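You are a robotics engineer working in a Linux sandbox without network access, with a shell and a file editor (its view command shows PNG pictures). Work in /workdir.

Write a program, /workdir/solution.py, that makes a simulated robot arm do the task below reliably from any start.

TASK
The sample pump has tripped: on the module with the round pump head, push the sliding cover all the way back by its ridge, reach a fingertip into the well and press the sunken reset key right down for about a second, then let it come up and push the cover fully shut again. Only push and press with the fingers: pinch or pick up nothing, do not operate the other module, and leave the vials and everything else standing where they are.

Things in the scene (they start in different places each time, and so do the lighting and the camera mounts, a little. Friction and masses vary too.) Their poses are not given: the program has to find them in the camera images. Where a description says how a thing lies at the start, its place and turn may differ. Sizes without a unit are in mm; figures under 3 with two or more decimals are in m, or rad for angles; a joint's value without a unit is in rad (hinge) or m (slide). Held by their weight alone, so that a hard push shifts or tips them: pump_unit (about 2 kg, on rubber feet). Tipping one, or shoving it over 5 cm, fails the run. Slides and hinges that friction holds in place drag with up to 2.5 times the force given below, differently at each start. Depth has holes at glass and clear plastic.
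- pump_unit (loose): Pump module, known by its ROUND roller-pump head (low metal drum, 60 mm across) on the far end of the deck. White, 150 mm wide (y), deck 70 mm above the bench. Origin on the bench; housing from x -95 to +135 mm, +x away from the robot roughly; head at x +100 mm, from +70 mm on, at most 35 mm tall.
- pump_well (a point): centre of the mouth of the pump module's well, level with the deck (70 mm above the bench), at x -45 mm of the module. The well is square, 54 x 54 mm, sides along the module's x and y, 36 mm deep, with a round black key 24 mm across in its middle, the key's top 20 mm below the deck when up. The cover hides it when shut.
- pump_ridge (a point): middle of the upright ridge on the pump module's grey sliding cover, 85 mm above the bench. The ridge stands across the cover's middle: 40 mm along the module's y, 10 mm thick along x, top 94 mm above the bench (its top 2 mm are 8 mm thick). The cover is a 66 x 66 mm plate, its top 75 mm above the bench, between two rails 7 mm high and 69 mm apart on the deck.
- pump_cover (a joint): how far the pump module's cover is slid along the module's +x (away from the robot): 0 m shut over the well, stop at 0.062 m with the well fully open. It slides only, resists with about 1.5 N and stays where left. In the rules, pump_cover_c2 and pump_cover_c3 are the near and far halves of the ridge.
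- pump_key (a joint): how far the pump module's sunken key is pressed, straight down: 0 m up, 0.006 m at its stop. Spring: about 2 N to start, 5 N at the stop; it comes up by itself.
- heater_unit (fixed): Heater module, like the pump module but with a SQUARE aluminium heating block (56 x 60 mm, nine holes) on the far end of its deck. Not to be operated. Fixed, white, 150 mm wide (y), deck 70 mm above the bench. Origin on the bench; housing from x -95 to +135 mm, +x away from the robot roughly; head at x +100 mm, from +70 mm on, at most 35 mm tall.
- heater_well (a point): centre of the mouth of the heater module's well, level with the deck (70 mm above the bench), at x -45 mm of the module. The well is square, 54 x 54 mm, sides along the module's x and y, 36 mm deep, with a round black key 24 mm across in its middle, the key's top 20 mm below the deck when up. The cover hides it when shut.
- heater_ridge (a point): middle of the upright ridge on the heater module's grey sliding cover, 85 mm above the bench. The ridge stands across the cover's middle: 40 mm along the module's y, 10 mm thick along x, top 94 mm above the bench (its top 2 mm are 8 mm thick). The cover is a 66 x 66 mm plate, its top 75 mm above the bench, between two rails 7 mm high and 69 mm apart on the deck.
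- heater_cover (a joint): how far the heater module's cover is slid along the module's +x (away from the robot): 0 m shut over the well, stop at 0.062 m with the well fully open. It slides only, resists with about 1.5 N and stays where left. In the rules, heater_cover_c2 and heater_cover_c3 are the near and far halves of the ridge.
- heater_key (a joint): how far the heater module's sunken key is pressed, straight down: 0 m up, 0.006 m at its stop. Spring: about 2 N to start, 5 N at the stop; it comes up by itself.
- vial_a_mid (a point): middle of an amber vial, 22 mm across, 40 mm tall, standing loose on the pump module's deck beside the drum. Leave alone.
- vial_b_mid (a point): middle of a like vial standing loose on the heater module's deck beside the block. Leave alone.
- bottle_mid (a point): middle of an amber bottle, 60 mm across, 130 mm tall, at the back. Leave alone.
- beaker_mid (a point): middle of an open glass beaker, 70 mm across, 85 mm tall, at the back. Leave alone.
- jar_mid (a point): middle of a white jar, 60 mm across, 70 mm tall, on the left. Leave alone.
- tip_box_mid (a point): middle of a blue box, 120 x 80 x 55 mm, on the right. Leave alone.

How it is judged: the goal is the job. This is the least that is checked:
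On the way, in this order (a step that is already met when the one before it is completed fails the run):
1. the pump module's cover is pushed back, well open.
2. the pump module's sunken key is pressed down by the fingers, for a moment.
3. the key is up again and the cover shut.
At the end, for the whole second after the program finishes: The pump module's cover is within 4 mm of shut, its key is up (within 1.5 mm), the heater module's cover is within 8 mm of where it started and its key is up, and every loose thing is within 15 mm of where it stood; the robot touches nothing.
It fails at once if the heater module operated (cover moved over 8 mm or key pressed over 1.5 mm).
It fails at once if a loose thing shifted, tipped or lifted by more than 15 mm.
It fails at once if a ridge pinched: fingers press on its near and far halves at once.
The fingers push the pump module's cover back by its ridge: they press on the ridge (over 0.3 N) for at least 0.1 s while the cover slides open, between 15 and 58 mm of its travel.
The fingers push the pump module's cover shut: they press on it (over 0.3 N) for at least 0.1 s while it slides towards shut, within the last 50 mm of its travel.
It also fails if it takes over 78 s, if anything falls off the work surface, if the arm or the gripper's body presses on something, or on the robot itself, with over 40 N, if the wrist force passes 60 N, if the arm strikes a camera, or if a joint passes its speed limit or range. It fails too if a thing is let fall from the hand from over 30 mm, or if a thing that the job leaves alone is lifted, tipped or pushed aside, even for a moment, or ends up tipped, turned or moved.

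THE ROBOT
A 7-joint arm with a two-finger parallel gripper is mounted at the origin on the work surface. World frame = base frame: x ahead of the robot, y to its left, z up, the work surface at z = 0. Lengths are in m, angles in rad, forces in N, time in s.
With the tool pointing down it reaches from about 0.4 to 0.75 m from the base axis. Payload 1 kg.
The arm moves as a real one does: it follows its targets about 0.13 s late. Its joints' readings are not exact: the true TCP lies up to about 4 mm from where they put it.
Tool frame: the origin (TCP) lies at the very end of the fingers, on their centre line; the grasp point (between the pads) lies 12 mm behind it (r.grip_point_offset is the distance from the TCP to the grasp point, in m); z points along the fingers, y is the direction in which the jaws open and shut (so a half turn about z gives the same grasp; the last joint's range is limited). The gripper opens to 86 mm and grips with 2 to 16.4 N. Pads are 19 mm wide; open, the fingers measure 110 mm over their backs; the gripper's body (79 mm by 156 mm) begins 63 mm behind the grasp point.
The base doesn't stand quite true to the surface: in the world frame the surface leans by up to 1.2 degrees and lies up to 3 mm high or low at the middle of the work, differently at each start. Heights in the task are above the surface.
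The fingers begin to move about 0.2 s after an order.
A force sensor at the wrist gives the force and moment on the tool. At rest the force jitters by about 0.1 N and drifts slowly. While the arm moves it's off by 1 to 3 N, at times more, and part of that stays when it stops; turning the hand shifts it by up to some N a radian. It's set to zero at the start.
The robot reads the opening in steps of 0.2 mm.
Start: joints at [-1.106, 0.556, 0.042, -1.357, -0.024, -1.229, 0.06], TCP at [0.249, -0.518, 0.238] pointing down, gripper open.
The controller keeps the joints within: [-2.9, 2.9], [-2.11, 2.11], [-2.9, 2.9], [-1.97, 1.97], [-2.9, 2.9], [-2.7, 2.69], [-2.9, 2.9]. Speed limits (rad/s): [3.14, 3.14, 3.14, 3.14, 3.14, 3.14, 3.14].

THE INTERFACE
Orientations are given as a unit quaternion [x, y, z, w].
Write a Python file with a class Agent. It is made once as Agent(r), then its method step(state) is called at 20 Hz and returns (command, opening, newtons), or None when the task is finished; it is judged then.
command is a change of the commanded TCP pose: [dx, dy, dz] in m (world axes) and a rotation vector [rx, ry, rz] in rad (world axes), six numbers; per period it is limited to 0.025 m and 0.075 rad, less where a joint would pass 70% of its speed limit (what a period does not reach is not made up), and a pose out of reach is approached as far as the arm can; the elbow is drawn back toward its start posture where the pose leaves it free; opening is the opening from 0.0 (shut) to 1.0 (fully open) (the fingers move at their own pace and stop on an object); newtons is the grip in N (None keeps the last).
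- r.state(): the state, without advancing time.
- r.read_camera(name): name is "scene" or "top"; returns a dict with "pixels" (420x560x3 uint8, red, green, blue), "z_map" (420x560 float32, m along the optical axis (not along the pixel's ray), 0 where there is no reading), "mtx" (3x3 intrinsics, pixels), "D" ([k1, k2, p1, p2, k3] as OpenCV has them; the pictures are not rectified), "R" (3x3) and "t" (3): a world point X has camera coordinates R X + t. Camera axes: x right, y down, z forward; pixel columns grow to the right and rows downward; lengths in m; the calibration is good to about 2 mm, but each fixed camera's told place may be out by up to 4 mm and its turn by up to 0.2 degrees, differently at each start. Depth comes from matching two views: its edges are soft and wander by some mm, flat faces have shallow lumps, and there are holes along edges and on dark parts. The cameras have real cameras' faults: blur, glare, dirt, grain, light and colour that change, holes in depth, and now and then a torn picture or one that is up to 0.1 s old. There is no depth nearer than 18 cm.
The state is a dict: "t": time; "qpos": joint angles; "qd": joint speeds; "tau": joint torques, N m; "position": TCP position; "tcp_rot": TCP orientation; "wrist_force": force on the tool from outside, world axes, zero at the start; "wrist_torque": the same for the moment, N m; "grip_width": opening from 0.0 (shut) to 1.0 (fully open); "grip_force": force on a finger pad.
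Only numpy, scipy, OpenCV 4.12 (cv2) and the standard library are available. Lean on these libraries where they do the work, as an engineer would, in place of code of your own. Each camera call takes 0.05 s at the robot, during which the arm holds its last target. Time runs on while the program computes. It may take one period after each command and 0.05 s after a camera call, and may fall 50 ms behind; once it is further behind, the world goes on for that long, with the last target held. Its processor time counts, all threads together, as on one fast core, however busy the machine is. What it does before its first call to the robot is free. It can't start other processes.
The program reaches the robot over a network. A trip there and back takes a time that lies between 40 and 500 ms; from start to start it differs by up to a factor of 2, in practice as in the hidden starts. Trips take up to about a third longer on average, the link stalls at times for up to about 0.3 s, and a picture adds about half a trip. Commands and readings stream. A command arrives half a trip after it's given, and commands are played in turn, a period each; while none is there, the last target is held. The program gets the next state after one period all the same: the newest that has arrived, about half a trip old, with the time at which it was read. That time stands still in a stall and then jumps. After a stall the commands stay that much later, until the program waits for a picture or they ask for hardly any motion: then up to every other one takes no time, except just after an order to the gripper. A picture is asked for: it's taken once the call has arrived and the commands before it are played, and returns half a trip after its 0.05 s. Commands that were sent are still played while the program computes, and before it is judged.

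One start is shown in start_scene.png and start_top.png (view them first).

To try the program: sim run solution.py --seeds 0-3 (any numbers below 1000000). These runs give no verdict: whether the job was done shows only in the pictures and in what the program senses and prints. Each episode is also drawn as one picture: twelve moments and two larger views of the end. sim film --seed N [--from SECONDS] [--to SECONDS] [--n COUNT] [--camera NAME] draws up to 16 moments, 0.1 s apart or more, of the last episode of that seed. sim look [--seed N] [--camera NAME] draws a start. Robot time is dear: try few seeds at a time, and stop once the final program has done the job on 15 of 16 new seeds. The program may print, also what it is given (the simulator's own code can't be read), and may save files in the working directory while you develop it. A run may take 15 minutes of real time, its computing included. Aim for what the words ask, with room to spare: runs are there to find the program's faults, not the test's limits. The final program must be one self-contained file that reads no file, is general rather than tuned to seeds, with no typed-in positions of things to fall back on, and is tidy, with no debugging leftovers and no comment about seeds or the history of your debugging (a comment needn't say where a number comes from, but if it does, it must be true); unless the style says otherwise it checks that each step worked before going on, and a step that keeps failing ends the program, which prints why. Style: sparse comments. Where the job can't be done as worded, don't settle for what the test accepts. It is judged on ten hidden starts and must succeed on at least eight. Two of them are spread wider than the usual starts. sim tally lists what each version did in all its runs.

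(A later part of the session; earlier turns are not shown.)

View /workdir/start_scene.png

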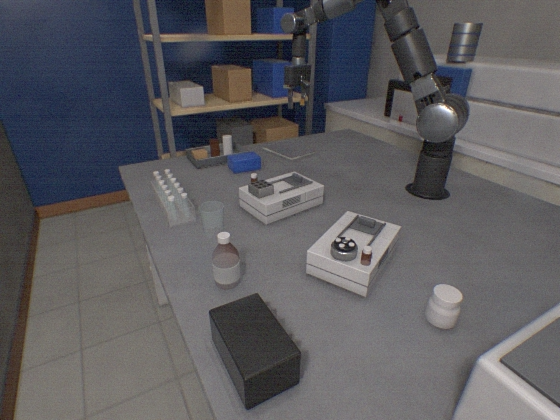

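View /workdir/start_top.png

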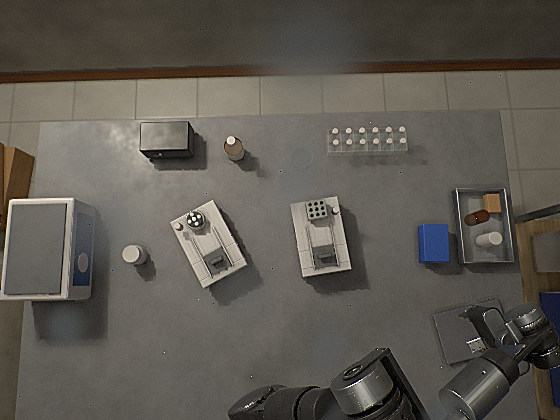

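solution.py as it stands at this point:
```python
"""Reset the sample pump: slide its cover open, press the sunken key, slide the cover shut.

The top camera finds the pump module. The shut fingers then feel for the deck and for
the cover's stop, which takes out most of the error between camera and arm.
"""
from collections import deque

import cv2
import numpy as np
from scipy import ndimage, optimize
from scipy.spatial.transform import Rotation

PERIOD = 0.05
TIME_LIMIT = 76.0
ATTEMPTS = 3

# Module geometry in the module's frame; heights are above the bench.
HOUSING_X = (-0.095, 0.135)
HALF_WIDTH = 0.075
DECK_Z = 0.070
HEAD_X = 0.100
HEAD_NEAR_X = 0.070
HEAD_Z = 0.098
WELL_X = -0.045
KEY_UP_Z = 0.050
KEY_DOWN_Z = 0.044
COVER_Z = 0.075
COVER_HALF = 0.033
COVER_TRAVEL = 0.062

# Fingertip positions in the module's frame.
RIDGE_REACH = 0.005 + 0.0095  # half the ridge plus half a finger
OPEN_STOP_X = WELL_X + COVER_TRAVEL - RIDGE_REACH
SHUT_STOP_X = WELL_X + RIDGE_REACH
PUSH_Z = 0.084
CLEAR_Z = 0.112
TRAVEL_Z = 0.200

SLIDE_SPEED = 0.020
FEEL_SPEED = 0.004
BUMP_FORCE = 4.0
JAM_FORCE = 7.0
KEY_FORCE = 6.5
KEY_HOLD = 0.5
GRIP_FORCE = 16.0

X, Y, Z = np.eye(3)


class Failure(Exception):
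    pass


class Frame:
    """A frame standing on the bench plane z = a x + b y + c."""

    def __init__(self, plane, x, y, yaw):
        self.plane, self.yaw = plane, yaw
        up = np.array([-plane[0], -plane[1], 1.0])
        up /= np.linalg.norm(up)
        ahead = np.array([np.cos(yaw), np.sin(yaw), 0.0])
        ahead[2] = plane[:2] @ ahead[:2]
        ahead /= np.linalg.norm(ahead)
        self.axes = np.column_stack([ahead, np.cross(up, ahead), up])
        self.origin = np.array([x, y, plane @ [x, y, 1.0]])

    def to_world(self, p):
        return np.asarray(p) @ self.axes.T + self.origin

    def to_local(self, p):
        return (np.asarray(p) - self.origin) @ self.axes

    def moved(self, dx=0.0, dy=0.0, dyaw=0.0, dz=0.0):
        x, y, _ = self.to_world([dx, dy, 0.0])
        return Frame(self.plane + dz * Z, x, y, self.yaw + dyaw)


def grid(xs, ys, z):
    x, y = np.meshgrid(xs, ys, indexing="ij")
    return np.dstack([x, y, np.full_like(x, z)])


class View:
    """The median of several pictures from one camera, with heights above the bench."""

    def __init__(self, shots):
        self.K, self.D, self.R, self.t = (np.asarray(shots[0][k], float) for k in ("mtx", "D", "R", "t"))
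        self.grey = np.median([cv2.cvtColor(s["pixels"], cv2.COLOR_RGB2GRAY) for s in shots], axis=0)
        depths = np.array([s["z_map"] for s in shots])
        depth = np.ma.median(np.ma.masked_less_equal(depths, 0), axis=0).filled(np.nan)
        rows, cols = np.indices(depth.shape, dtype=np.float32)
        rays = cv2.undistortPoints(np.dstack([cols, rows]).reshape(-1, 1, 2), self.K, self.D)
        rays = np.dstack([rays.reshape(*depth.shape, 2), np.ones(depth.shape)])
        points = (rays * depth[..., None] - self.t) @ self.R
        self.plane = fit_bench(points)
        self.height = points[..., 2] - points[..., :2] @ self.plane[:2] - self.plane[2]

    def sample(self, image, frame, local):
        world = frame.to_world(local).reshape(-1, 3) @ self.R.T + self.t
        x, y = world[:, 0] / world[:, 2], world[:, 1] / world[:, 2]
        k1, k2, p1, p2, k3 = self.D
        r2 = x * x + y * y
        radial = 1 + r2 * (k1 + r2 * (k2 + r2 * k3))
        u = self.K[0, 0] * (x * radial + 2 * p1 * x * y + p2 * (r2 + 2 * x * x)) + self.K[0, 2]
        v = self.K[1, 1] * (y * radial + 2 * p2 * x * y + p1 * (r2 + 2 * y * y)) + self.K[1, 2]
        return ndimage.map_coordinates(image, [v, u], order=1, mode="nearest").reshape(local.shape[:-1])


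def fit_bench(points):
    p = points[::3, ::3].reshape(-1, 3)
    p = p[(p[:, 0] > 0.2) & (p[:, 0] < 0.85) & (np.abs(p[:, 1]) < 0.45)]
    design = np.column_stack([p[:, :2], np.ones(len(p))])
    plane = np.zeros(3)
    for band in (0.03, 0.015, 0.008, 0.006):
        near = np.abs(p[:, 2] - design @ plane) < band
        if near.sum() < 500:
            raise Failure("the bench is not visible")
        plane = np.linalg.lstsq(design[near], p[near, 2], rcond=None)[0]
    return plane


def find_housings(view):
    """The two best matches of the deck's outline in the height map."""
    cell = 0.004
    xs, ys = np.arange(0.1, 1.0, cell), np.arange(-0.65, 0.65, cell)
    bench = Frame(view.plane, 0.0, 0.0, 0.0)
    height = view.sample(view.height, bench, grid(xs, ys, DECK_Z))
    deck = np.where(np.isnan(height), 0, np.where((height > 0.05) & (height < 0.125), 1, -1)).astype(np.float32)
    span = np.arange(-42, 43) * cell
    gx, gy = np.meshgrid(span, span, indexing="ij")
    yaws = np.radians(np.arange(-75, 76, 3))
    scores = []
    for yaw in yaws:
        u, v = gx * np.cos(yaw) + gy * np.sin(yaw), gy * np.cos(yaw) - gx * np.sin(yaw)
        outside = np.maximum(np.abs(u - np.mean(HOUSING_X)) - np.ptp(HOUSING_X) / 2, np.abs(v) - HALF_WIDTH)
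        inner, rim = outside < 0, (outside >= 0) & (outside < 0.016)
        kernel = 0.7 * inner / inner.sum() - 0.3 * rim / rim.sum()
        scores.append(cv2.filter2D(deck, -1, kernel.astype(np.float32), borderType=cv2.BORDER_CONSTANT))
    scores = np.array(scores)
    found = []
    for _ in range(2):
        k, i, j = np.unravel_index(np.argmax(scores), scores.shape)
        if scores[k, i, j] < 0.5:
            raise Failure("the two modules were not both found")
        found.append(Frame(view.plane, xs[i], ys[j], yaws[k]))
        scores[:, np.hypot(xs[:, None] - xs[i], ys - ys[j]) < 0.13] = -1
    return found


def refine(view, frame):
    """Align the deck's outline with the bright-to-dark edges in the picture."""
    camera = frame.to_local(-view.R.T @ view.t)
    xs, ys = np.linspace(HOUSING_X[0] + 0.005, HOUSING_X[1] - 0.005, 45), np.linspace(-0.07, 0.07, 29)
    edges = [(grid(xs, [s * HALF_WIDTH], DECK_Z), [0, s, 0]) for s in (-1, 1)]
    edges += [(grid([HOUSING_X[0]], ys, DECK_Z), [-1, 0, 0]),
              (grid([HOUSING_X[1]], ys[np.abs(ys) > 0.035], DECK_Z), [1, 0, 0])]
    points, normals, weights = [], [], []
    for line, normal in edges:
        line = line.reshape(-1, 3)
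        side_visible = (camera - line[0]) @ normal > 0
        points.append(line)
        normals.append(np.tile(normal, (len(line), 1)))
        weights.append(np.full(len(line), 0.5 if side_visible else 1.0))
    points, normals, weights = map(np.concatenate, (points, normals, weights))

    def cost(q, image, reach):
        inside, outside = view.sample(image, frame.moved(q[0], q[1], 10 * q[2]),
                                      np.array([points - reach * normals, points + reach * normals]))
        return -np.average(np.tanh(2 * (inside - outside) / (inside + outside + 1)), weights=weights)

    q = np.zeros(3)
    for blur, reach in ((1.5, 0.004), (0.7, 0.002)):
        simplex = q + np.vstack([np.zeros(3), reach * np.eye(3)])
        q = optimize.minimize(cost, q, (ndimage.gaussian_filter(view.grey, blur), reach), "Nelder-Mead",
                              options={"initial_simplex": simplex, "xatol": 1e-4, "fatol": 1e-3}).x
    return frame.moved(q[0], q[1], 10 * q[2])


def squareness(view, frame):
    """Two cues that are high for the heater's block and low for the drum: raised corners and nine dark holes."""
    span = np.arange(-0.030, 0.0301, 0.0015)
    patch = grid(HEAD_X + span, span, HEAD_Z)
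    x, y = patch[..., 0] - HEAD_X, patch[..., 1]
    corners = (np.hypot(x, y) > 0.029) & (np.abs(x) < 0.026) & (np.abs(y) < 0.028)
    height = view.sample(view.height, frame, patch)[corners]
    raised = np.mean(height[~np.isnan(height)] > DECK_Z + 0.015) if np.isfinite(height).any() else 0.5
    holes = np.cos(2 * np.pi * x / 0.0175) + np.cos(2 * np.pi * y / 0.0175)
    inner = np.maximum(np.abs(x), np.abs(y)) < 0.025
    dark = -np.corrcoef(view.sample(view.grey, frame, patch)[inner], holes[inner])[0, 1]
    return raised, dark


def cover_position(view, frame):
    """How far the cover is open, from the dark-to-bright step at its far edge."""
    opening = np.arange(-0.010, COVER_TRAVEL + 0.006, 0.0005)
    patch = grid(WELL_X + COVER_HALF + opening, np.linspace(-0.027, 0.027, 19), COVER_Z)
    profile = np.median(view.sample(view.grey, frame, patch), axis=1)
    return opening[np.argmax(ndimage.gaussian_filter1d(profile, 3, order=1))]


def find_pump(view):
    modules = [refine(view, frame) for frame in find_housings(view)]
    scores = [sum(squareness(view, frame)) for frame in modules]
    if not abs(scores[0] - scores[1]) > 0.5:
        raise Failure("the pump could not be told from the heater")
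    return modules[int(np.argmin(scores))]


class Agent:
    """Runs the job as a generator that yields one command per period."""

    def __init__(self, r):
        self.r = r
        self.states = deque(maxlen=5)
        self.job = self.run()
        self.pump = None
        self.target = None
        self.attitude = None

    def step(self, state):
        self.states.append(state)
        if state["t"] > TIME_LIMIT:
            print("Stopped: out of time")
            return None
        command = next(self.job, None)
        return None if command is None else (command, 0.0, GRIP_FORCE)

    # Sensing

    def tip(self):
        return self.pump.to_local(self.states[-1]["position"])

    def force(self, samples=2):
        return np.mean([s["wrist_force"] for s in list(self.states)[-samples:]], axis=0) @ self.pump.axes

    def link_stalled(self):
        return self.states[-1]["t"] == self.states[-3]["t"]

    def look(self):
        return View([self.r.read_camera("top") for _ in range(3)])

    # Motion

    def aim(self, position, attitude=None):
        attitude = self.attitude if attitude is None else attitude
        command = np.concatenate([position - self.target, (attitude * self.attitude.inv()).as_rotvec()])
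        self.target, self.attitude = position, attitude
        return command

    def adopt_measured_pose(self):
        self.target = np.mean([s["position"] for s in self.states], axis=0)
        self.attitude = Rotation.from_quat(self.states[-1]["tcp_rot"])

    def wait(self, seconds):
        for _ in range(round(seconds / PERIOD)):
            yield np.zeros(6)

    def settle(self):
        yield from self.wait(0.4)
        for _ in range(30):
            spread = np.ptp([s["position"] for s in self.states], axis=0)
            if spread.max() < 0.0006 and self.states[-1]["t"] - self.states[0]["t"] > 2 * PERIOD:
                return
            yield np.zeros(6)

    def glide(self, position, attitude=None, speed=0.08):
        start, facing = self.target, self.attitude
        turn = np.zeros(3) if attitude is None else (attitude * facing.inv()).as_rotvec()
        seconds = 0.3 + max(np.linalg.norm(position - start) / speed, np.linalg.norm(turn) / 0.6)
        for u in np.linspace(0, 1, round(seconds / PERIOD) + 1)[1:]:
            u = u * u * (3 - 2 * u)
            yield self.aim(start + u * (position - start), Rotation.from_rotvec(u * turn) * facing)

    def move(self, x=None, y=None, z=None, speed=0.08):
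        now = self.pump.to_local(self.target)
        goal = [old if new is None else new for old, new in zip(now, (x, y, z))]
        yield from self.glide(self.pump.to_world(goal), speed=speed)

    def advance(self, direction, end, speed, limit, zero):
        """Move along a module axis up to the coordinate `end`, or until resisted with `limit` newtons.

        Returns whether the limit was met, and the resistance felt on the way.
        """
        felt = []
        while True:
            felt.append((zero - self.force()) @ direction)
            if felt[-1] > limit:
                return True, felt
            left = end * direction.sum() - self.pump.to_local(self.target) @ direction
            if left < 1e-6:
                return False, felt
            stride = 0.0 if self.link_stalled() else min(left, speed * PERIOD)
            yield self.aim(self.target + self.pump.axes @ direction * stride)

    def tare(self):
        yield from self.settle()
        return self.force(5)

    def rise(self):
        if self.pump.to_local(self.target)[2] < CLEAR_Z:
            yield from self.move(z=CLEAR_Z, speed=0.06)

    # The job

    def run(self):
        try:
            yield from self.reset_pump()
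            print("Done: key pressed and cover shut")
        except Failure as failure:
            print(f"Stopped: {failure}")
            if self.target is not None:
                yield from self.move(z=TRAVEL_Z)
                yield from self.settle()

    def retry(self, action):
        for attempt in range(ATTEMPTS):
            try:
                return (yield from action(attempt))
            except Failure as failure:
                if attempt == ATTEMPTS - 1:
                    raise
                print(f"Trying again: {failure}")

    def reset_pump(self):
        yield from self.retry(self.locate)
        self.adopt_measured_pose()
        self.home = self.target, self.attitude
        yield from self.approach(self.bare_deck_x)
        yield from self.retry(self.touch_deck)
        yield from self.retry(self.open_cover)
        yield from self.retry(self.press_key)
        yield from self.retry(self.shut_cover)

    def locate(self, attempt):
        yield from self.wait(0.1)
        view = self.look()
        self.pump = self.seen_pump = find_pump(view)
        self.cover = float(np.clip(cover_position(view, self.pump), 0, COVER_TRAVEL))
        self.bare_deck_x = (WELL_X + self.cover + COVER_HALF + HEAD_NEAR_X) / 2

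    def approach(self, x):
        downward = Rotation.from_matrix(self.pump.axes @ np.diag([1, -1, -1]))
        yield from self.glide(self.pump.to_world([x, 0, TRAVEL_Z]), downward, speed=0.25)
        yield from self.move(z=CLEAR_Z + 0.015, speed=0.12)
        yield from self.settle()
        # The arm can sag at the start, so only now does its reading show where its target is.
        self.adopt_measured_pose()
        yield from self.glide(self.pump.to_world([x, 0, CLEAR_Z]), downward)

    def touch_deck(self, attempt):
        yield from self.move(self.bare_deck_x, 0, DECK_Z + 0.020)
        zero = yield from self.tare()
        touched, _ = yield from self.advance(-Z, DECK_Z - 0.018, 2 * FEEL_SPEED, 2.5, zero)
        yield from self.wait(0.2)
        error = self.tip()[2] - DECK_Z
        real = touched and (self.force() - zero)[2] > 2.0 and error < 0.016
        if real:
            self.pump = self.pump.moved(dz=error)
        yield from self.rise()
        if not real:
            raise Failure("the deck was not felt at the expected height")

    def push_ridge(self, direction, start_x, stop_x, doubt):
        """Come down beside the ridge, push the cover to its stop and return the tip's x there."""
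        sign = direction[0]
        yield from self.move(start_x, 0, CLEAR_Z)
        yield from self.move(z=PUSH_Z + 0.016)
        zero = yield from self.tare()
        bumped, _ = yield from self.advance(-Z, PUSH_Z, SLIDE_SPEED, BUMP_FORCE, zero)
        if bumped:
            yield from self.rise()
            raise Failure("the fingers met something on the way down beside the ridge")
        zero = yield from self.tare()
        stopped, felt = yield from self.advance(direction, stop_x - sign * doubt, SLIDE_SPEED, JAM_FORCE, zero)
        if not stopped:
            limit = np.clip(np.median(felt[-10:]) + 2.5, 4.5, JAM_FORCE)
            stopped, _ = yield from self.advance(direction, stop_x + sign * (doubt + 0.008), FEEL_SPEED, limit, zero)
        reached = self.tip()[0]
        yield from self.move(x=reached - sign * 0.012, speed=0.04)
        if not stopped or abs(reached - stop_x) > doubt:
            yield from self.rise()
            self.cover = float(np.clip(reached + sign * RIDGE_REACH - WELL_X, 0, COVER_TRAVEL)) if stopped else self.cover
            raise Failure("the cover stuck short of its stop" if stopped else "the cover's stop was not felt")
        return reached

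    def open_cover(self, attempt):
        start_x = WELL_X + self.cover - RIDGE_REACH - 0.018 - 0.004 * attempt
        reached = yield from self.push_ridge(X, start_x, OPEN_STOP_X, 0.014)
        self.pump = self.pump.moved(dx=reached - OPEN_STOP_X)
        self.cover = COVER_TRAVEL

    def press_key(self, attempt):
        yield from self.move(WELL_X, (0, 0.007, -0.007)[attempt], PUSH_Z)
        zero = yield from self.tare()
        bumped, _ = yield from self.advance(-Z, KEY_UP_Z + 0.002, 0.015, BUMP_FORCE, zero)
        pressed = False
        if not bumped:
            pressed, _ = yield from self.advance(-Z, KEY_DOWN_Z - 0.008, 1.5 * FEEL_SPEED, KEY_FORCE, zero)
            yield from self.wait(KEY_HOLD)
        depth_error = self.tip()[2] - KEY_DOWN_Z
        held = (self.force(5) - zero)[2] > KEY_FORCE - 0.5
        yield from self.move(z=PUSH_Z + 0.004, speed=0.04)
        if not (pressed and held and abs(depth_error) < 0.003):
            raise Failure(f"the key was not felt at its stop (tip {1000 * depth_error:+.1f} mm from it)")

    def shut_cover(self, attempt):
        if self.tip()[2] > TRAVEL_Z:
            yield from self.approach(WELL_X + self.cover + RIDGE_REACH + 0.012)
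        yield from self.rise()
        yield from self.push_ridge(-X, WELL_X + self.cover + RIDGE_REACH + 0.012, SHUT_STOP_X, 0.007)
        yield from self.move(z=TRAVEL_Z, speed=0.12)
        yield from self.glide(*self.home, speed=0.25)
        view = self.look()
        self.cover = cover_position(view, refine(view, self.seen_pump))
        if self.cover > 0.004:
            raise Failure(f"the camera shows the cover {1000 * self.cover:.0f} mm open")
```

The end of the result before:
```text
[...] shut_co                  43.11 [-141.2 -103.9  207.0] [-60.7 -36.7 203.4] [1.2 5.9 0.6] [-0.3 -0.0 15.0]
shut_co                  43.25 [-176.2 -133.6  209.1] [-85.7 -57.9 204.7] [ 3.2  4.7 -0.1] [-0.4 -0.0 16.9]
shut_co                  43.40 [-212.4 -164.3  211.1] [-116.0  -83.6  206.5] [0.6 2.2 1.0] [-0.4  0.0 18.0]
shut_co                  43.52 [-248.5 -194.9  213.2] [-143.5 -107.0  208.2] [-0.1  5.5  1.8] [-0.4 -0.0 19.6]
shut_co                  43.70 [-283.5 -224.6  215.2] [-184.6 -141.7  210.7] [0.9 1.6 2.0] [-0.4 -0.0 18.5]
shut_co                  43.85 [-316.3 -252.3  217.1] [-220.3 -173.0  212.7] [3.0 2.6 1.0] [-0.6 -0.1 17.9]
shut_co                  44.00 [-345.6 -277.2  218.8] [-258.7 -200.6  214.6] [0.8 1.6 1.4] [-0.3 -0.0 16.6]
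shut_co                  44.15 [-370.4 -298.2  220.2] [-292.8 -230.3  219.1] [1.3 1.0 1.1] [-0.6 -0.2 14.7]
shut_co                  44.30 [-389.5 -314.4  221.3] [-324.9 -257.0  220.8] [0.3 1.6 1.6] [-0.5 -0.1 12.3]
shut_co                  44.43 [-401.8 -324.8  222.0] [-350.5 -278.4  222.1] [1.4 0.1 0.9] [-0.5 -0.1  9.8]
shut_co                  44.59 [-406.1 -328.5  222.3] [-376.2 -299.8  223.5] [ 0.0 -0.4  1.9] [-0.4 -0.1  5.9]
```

```bash
cd /workdir; cat > kin.py <<'E'
import pickle,numpy as np,glob
L=[l for f in glob.glob('data/r_*.pkl') for l in pickle.load(open(f,'rb'))[0]]
q=np.array([l[1]['qpos'] for l in L]); p=np.array([l[1]['position'] for l in L])
print(q.min(0).round(2),q.max(0).round(2))
r=np.hypot(p[:,0],p[:,1]); z=p[:,2]
A=np.c_[r*r+z*z,r,z,np.ones(len(r))]; c=np.linalg.lstsq(A,np.cos(q[:,3]+0.0),rcond=None)[0]; print('res',np.std(A@c-np.cos(q[:,3])))
for zz in (.045,.085,.112,.2,.23):
    print(zz,[(rr,round(float(np.arccos(np.clip(np.array([rr*rr+zz*zz,rr,zz,1])@c,-1,1))),2)) for rr in (.3,.33,.36,.4,.45,.6,.7,.75)])
E
python3 kin.py
```

View /workdir/pics/film_8_1.png

```text
[-1.11  0.48 -0.21 -1.6  -0.22 -1.27 -0.35] [-0.19  0.87  0.33 -1.2   0.13 -0.82  0.06]
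res 0.020418539370666546
0.045 [(0.3, 2.14), (0.33, 2.1), (0.36, 2.05), (0.4, 1.97), (0.45, 1.86), (0.6, 1.44), (0.7, 1.06), (0.75, 0.79)]
0.085 [(0.3, 2.13), (0.33, 2.09), (0.36, 2.04), (0.4, 1.96), (0.45, 1.85), (0.6, 1.43), (0.7, 1.04), (0.75, 0.78)]
0.112 [(0.3, 2.11), (0.33, 2.07), (0.36, 2.02), (0.4, 1.94), (0.45, 1.84), (0.6, 1.42), (0.7, 1.03), (0.75, 0.76)]
0.2 [(0.3, 2.02), (0.33, 1.98), (0.36, 1.93), (0.4, 1.86), (0.45, 1.75), (0.6, 1.33), (0.7, 0.93), (0.75, 0.63)]
0.23 [(0.3, 1.98), (0.33, 1.94), (0.36, 1.89), (0.4, 1.82), (0.45, 1.71), (0.6, 1.29), (0.7, 0.88), (0.75, 0.56)]
```

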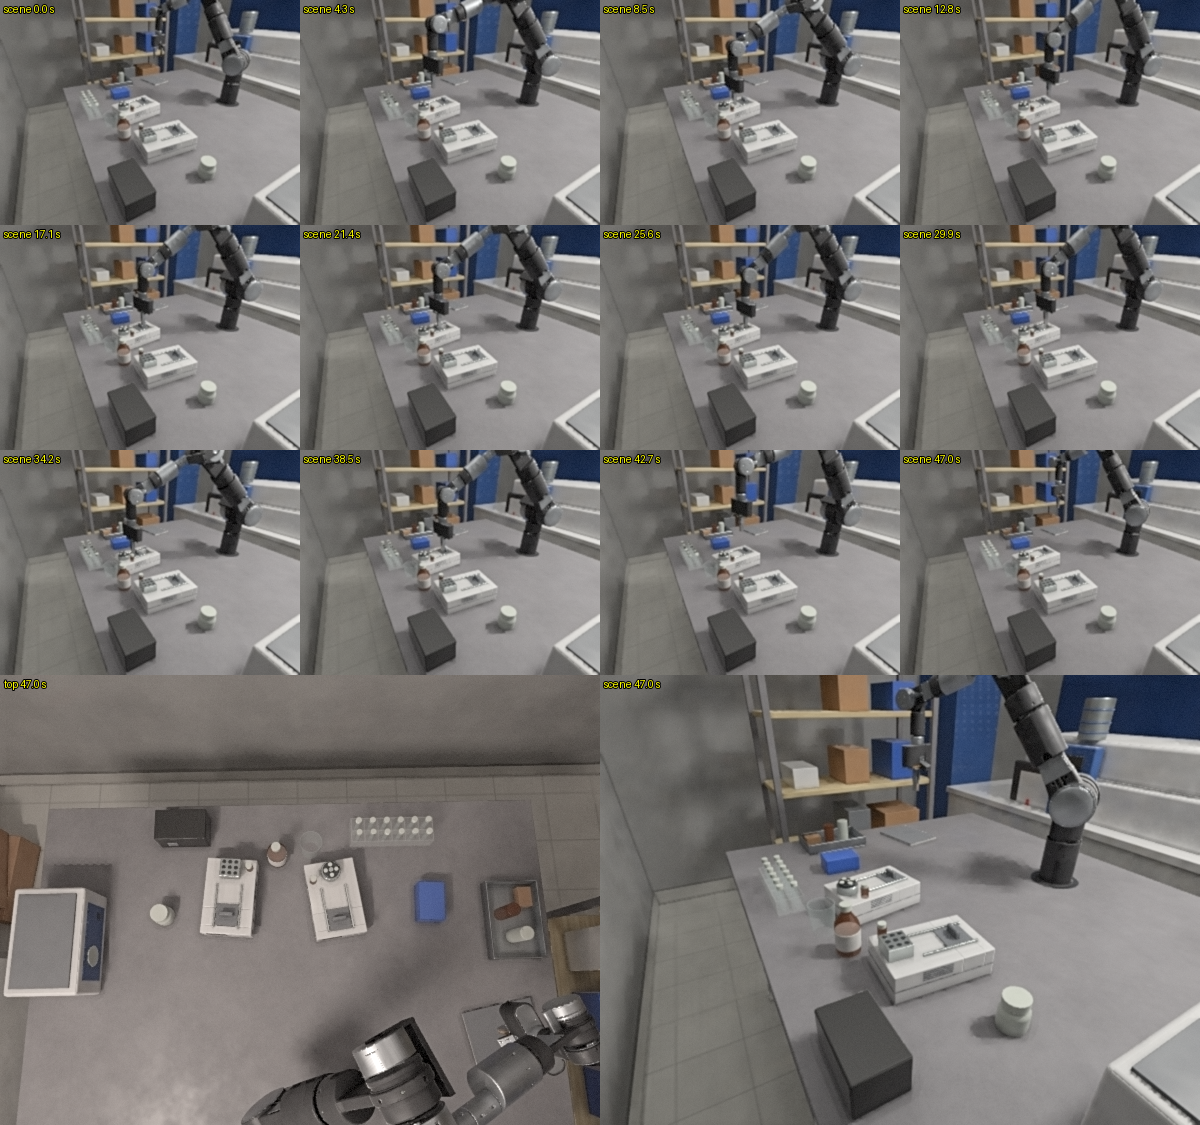

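```bash
cd /workdir; python3 - <<'E'
s=open('solution.py').read()
def rep(a,b):
    global s
    assert s.count(a)==1,a
    s=s.replace(a,b)
rep("TIME_LIMIT = 76.0\n","TIME_LIMIT = 76.0\nLAST_RETRY_TIME = 58.0\n")
rep("TRAVEL_Z = 0.200\n","TRAVEL_Z = 0.200\n\nUPRIGHT_RADIUS = 0.43  # nearer to the base than this, the hand leans outward to spare the elbow\nMAX_LEAN = 0.17\n")
rep("""        self.pump = None
        self.target = None
        self.attitude = None
""","""        self.pump = None  # the module's frame, corrected by touch
        self.seen_pump = None  # the same frame as the camera gave it
        self.cover = 0.0
        self.target = None
        self.attitude = None
        self.home = None
""")
rep("""speed=0.08):
        start, facing = self.target, self.attitude
""","""speed=0.08, arc=False):
        start, facing = self.target, self.attitude
""")
rep("""            yield self.aim(start + u * (position - start), Rotation.from_rotvec(u * turn) * facing)
""","""            point = start + u * (position - start)
            if arc:
                point[:2] *= ((1 - u) * radius(start) + u * radius(position)) / radius(point)
            yield self.aim(point, Rotation.from_rotvec(u * turn) * facing)
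""")
rep("""class Agent:""","""def radius(point):
    return np.hypot(point[0], point[1])


def working_attitude(pump):
    nearest = radius(pump.to_world([WELL_X - RIDGE_REACH - 0.02, 0, PUSH_Z]))
    lean = np.clip((UPRIGHT_RADIUS - nearest) / 0.3, 0, MAX_LEAN)
    return Rotation.from_matrix(pump.axes) * Rotation.from_rotvec(lean * Y) * Rotation.from_rotvec(np.pi * X)


class Agent:""")
rep("""    def tare(self):
        yield from self.settle()
        return self.force(5)
""","""    def tare(self):
        \"\"\"Come to rest on the target and return the force reading there.\"\"\"
        for _ in range(4):
            yield from self.settle()
            if np.linalg.norm(self.states[-1]["position"] - self.target) < 0.005:
                return self.force(5)
        raise Failure("the arm did not reach its target")
""")
rep("if attempt == ATTEMPTS - 1:","if attempt == ATTEMPTS - 1 or self.states[-1][\"t\"] > LAST_RETRY_TIME:")
rep("""        yield from self.approach(self.bare_deck_x)
""","""        yield from self.approach(self.bare_deck_x())
""")
rep("""        self.bare_deck_x = (WELL_X + self.cover + COVER_HALF + HEAD_NEAR_X) / 2
""","""
    def bare_deck_x(self):
        return (WELL_X + self.cover + COVER_HALF + HEAD_NEAR_X) / 2
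""")
rep("self.move(self.bare_deck_x, 0, DECK_Z + 0.020)","self.move(self.bare_deck_x(), 0, DECK_Z + 0.022)")
rep("error < 0.016","error < 0.019")
rep("downward = Rotation.from_matrix(self.pump.axes @ np.diag([1, -1, -1]))","downward = working_attitude(self.pump)")
rep("downward, speed=0.25)","downward, speed=0.25, arc=True)")
rep("*self.home, speed=0.25)","*self.home, speed=0.25, arc=True)")
rep("""        yield from self.move(start_x, 0, CLEAR_Z)
""","""        yield from self.rise()
        yield from self.move(start_x, 0, CLEAR_Z)
""")
rep("""        if bumped:
            yield from self.rise()
""","""        if bumped:
""")
rep("""        if not stopped or abs(reached - stop_x) > doubt:
            yield from self.rise()
            self.cover = float(np.clip(reached + sign * RIDGE_REACH - WELL_X, 0, COVER_TRAVEL)) if stopped else self.cover
            raise Failure("the cover stuck short of its stop" if stopped else "the cover's stop was not felt")
""","""        yield from self.wait(0.3)
        if not stopped:
            raise Failure("the cover's stop was not felt")
        if abs(reached - stop_x) > doubt:
            raise Failure(f"the cover stopped {1000 * abs(reached - stop_x):.0f} mm from its expected stop")
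""")
rep("""        if self.tip()[2] > TRAVEL_Z:
            yield from self.approach(WELL_X + self.cover + RIDGE_REACH + 0.012)
        yield from self.rise()
        yield from self.push_ridge(-X, WELL_X + self.cover + RIDGE_REACH + 0.012, SHUT_STOP_X, 0.007)
""","""        start_x = WELL_X + self.cover + RIDGE_REACH + 0.012
        if np.allclose(self.target, self.home[0]):
            yield from self.approach(start_x)
        yield from self.push_ridge(-X, start_x, SHUT_STOP_X, 0.007)
""")
open('solution.py','w').write(s)
E
cat >> devtail.py <<'E'
    def press_key(s,a):
        n=len(s.log); yield from super().press_key(a)
        L=s.log[n:]; z=np.array([s.pump.to_local(l[1]['position'])[2] for l in L]); t=np.array([l[1]['t'] for l in L]); F=np.array([l[1]['wrist_force'] for l in L])@s.pump.axes
        T=np.array([l[1]['wrist_torque'] for l in L])@s.pump.axes
        b=z<z.min()+.0005; i0=np.argmax(z<.06); i=np.argmax(F[:,2])
        print('key zmin %.1f bottom %.2fs Fmax %.1f'%(z.min()*1e3,np.ptp(t[b]),(F[:,2]-F[i0,2]).max()),'q4 min',round(min(l[1]['qpos'][3] for l in s.log),2))
E
cat solution.py devtail.py > dev.py; sim run dev.py --seeds 2-5
```

```text
seed 2: ran (49.55 s, 0.19 s of it while the program computed)
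  peaks (forces smoothed over 0.04 s; joint_speed as a share of its limit): {'wrist_N': 16.11, 'joint_speed': 0.22}
  printed:
    stop err -5.6
    key zmin 44.0 bottom 1.25s Fmax 14.9 q4 min -1.58
    stop err -0.1
    Done: key pressed and cover shut
    t 47.1 key 60_15 origin [0.605 0.158 0.002] yaw 1.3 touch corr [-5.6 -0.1 -4.5] final cover 0.5
seed 3: ran (49.23 s, 0.12 s of it while the program computed)
  peaks (forces smoothed over 0.04 s; joint_speed as a share of its limit): {'wrist_N': 16.67, 'joint_speed': 0.15}
  printed:
    stop err -3.5
    key zmin 43.8 bottom 1.36s Fmax 16.3 q4 min -1.67
    stop err -0.1
    Done: key pressed and cover shut
    t 46.6 key 57_-12 origin [ 0.58  -0.129 -0.003] yaw 16.8 touch corr [-3.4 -0.   4.1] final cover 0.0
seed 4: ran (51.08 s, 0.17 s of it while the program computed)
  peaks (forces smoothed over 0.04 s; joint_speed as a share of its limit): {'wrist_N': 19.45, 'joint_speed': 0.26}
  printed:
    stop err -2.3
    key zmin 43.8 bottom 1.32s Fmax 19.0 q4 min -1.86
    stop err -0.1
    Done: key pressed and cover shut
    t 48.2 key 49_19 origin [0.49  0.196 0.004] yaw 4.4 touch corr [-2.3 -0.   5.8] final cover 0.5
seed 5: ran (48.35 s, 0.16 s of it while the program computed)
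  peaks (forces smoothed over 0.04 s; joint_speed as a share of its limit): {'wrist_N': 16.14, 'joint_speed': 0.15}
  printed:
    stop err -1.7
    key zmin 43.8 bottom 1.25s Fmax 15.9 q4 min -1.74
    stop err -0.1
    Done: key pressed and cover shut
    t 46.1 key 54_-17 origin [ 0.543 -0.179 -0.003] yaw 6.3 touch corr [-1.7  0.1  3.3] final cover 0.5
seed 2 drawn, picture: /workdir/pics/film_12_2.png
seed 3 drawn, picture: /workdir/pics/film_12_3.png
seed 4 drawn, picture: /workdir/pics/film_12_4.png
seed 5 drawn, picture: /workdir/pics/film_12_5.png
4 run
```

```bash
cd /workdir; python3 - <<'E'
s=open('solution.py').read()
s=s.replace("KEY_DOWN_Z - 0.008, 1.5 * FEEL_SPEED,","KEY_DOWN_Z - 0.008, FEEL_SPEED,").replace("KEY_HOLD = 0.5","KEY_HOLD = 0.45")
open('solution.py','w').write(s)
E
cat solution.py devtail.py > dev.py
(cat dev.py; cat <<'E'
UPRIGHT_RADIUS=0.8
_cp=cover_position; _n=[0]
def cover_position(v,f):
    _n[0]+=1
    return _cp(v,f)+(0.006 if _n[0]==2 else 0)
E
) > stress1.py
(cat dev.py; cat <<'E'
_fp=find_pump
def find_pump(v): return _fp(v).moved(dy=0.010)
_B2=Agent
class Agent(_B2):
    def shut_cover(s,a):
        s.seen_pump=s.seen_pump.moved(dy=-0.010) if a==0 else s.seen_pump
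        yield from super().shut_cover(a)
E
) > stress2.py
sim run stress1.py --seeds 0; sim run stress2.py --seeds 6-7
```

```text
seed 0: ran (71.78 s, 0.12 s of it while the program computed)
  peaks (forces smoothed over 0.04 s; joint_speed as a share of its limit): {'wrist_N': 14.69, 'joint_speed': 0.23}
  printed:
    stop err -7.2
    key zmin 43.8 bottom 1.21s Fmax 13.9 q4 min -1.78
    stop err -1.1
    Trying again: the camera shows the cover 7 mm open
    stop err -2.8
    Done: key pressed and cover shut
    t 68.9 key 49_10 origin [0.496 0.105 0.006] yaw -0.6 touch corr [-7.2 -0.  -0.9] final cover 1.0
seed 0 drawn, picture: /workdir/pics/film_13_0.png
1 run
seed 6: ran (50.89 s, 0.15 s of it while the program computed)
  peaks (forces smoothed over 0.04 s; joint_speed as a share of its limit): {'wrist_N': 12.03, 'joint_speed': 0.22}
  printed:
    stop err -0.5
    key zmin 43.8 bottom 1.35s Fmax 11.0 q4 min -1.47
    stop err -0.2
    Done: key pressed and cover shut
    t 48.6 key 61_22 origin [0.616 0.221 0.004] yaw 18.5 touch corr [-0.6 10.   2.4] final cover 1.0
seed 7: ran (49.09 s, 0.11 s of it while the program computed)
  peaks (forces smoothed over 0.04 s; joint_speed as a share of its limit): {'wrist_N': 15.43, 'joint_speed': 0.17}
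  printed:
    stop err -3.7
    key zmin 44.1 bottom 1.25s Fmax 11.6 q4 min -1.68
    stop err -0.2
    Done: key pressed and cover shut
    t 46.7 key 59_-8 origin [ 0.596 -0.088  0.001] yaw 6.5 touch corr [-3.7 10.   1.7] final cover 0.0
seed 6 drawn, picture: /workdir/pics/film_15_6.png
seed 7 drawn, picture: /workdir/pics/film_15_7.png
2 run
```

```bash
cd /workdir; cat > chk.py <<'E'
from solution import *
import pickle,glob
rows=[]
for fn in sorted(glob.glob('data/r_*.pkl')):
    log,A,o,sh=pickle.load(open(fn,'rb'))
    v=[View(s) for s in sh]; ms=[refine(v[0],m) for m in find_housings(v[0])]; ms.sort(key=lambda m:sum(squareness(v[0],m)))
    out=[]
    for w in v[1:]:
        for m in ms:
            m2=refine(w,m); out.append((np.round(m.to_local(m2.origin)[:2]*1e3,1).tolist(),round(float(np.degrees(m2.yaw-m.yaw)),2),round(float(cover_position(w,m2)-cover_position(v[0],m))*1e3,1)))
    F=np.array([l[1]['wrist_force'] for l in log])@A; tags=np.array([l[0] for l in log]); pk=[]
    for k in ('open_co','shut_co'):
        i=np.array([t.startswith(k+'/push') for t in tags]); f=F[i,0]; pk.append(np.abs(f-np.median(f[:30])).max().round(1))
    print(fn,out,'push peak',pk, [round(sum(squareness(v[0],m)),2) for m in ms])
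    rows.append(np.clip(np.abs(v[-1].grey*v[0].grey[100:320,100:440].mean()/v[-1].grey[100:320,100:440].mean()-v[0].grey)*4,0,255)[110:320,110:460])
while len(rows)%4: rows.append(rows[0]*0)
cv2.imwrite('pics/a.png',np.vstack([np.hstack(rows[i:i+4]) for i in range(0,len(rows),4)]).astype(np.uint8))
E
python3 chk.py
```

View /workdir/pics/a.png

```text
data/r_49_10.pkl [([-3.5, -1.6], 0.48, -8.5), ([-0.0, 0.0], -0.02, 0.0), ([-3.5, -1.6], 0.46, -8.5), ([-0.0, 0.0], 0.0, 0.0)] push peak [np.float64(8.2), np.float64(6.9)] [np.float64(-0.36), np.float64(1.66)]
data/r_49_19.pkl [([-0.7, -0.0], -0.06, -7.5), ([0.0, 0.0], -0.0, 0.0)] push peak [np.float64(7.5), np.float64(7.7)] [np.float64(-0.48), np.float64(1.8)]
data/r_54_-17.pkl [([0.1, 0.1], 0.17, -5.0), ([0.0, 0.1], -0.0, 0.0)] push peak [np.float64(7.0), np.float64(6.7)] [np.float64(-0.37), np.float64(1.81)]
data/r_57_-12.pkl [([-0.6, 0.1], -0.02, -11.5), ([0.0, -0.0], 0.03, 0.0)] push peak [np.float64(6.8), np.float64(6.9)] [np.float64(-0.47), np.float64(1.74)]
data/r_59_-12.pkl [([-1.6, -0.3], 0.07, -9.0), ([0.0, -0.0], 0.0, 0.0)] push peak [np.float64(6.7), np.float64(6.6)] [np.float64(-0.34), np.float64(1.66)]
numpy/_core/fromnumeric.py:3860: RuntimeWarning: Mean of empty slice.
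  return _methods._mean(a, axis=axis, dtype=dtype,
numpy/_core/_methods.py:144: RuntimeWarning: invalid value encountered in scalar divide
  ret = ret.dtype.type(ret / rcount)
Traceback (most recent call last):
  File "/workdir/chk.py", line 13, in <module>
    i=np.array([t.startswith(k+'/push') for t in tags]); f=F[i,0]; pk.append(np.abs(f-np.median(f[:30])).max().round(1))
                                                                             ~~~~~~~~~~~~~~~~~~~~~~~~~~~~~~~^^
ValueError: zero-size array to reduction operation maximum which has no identity
```

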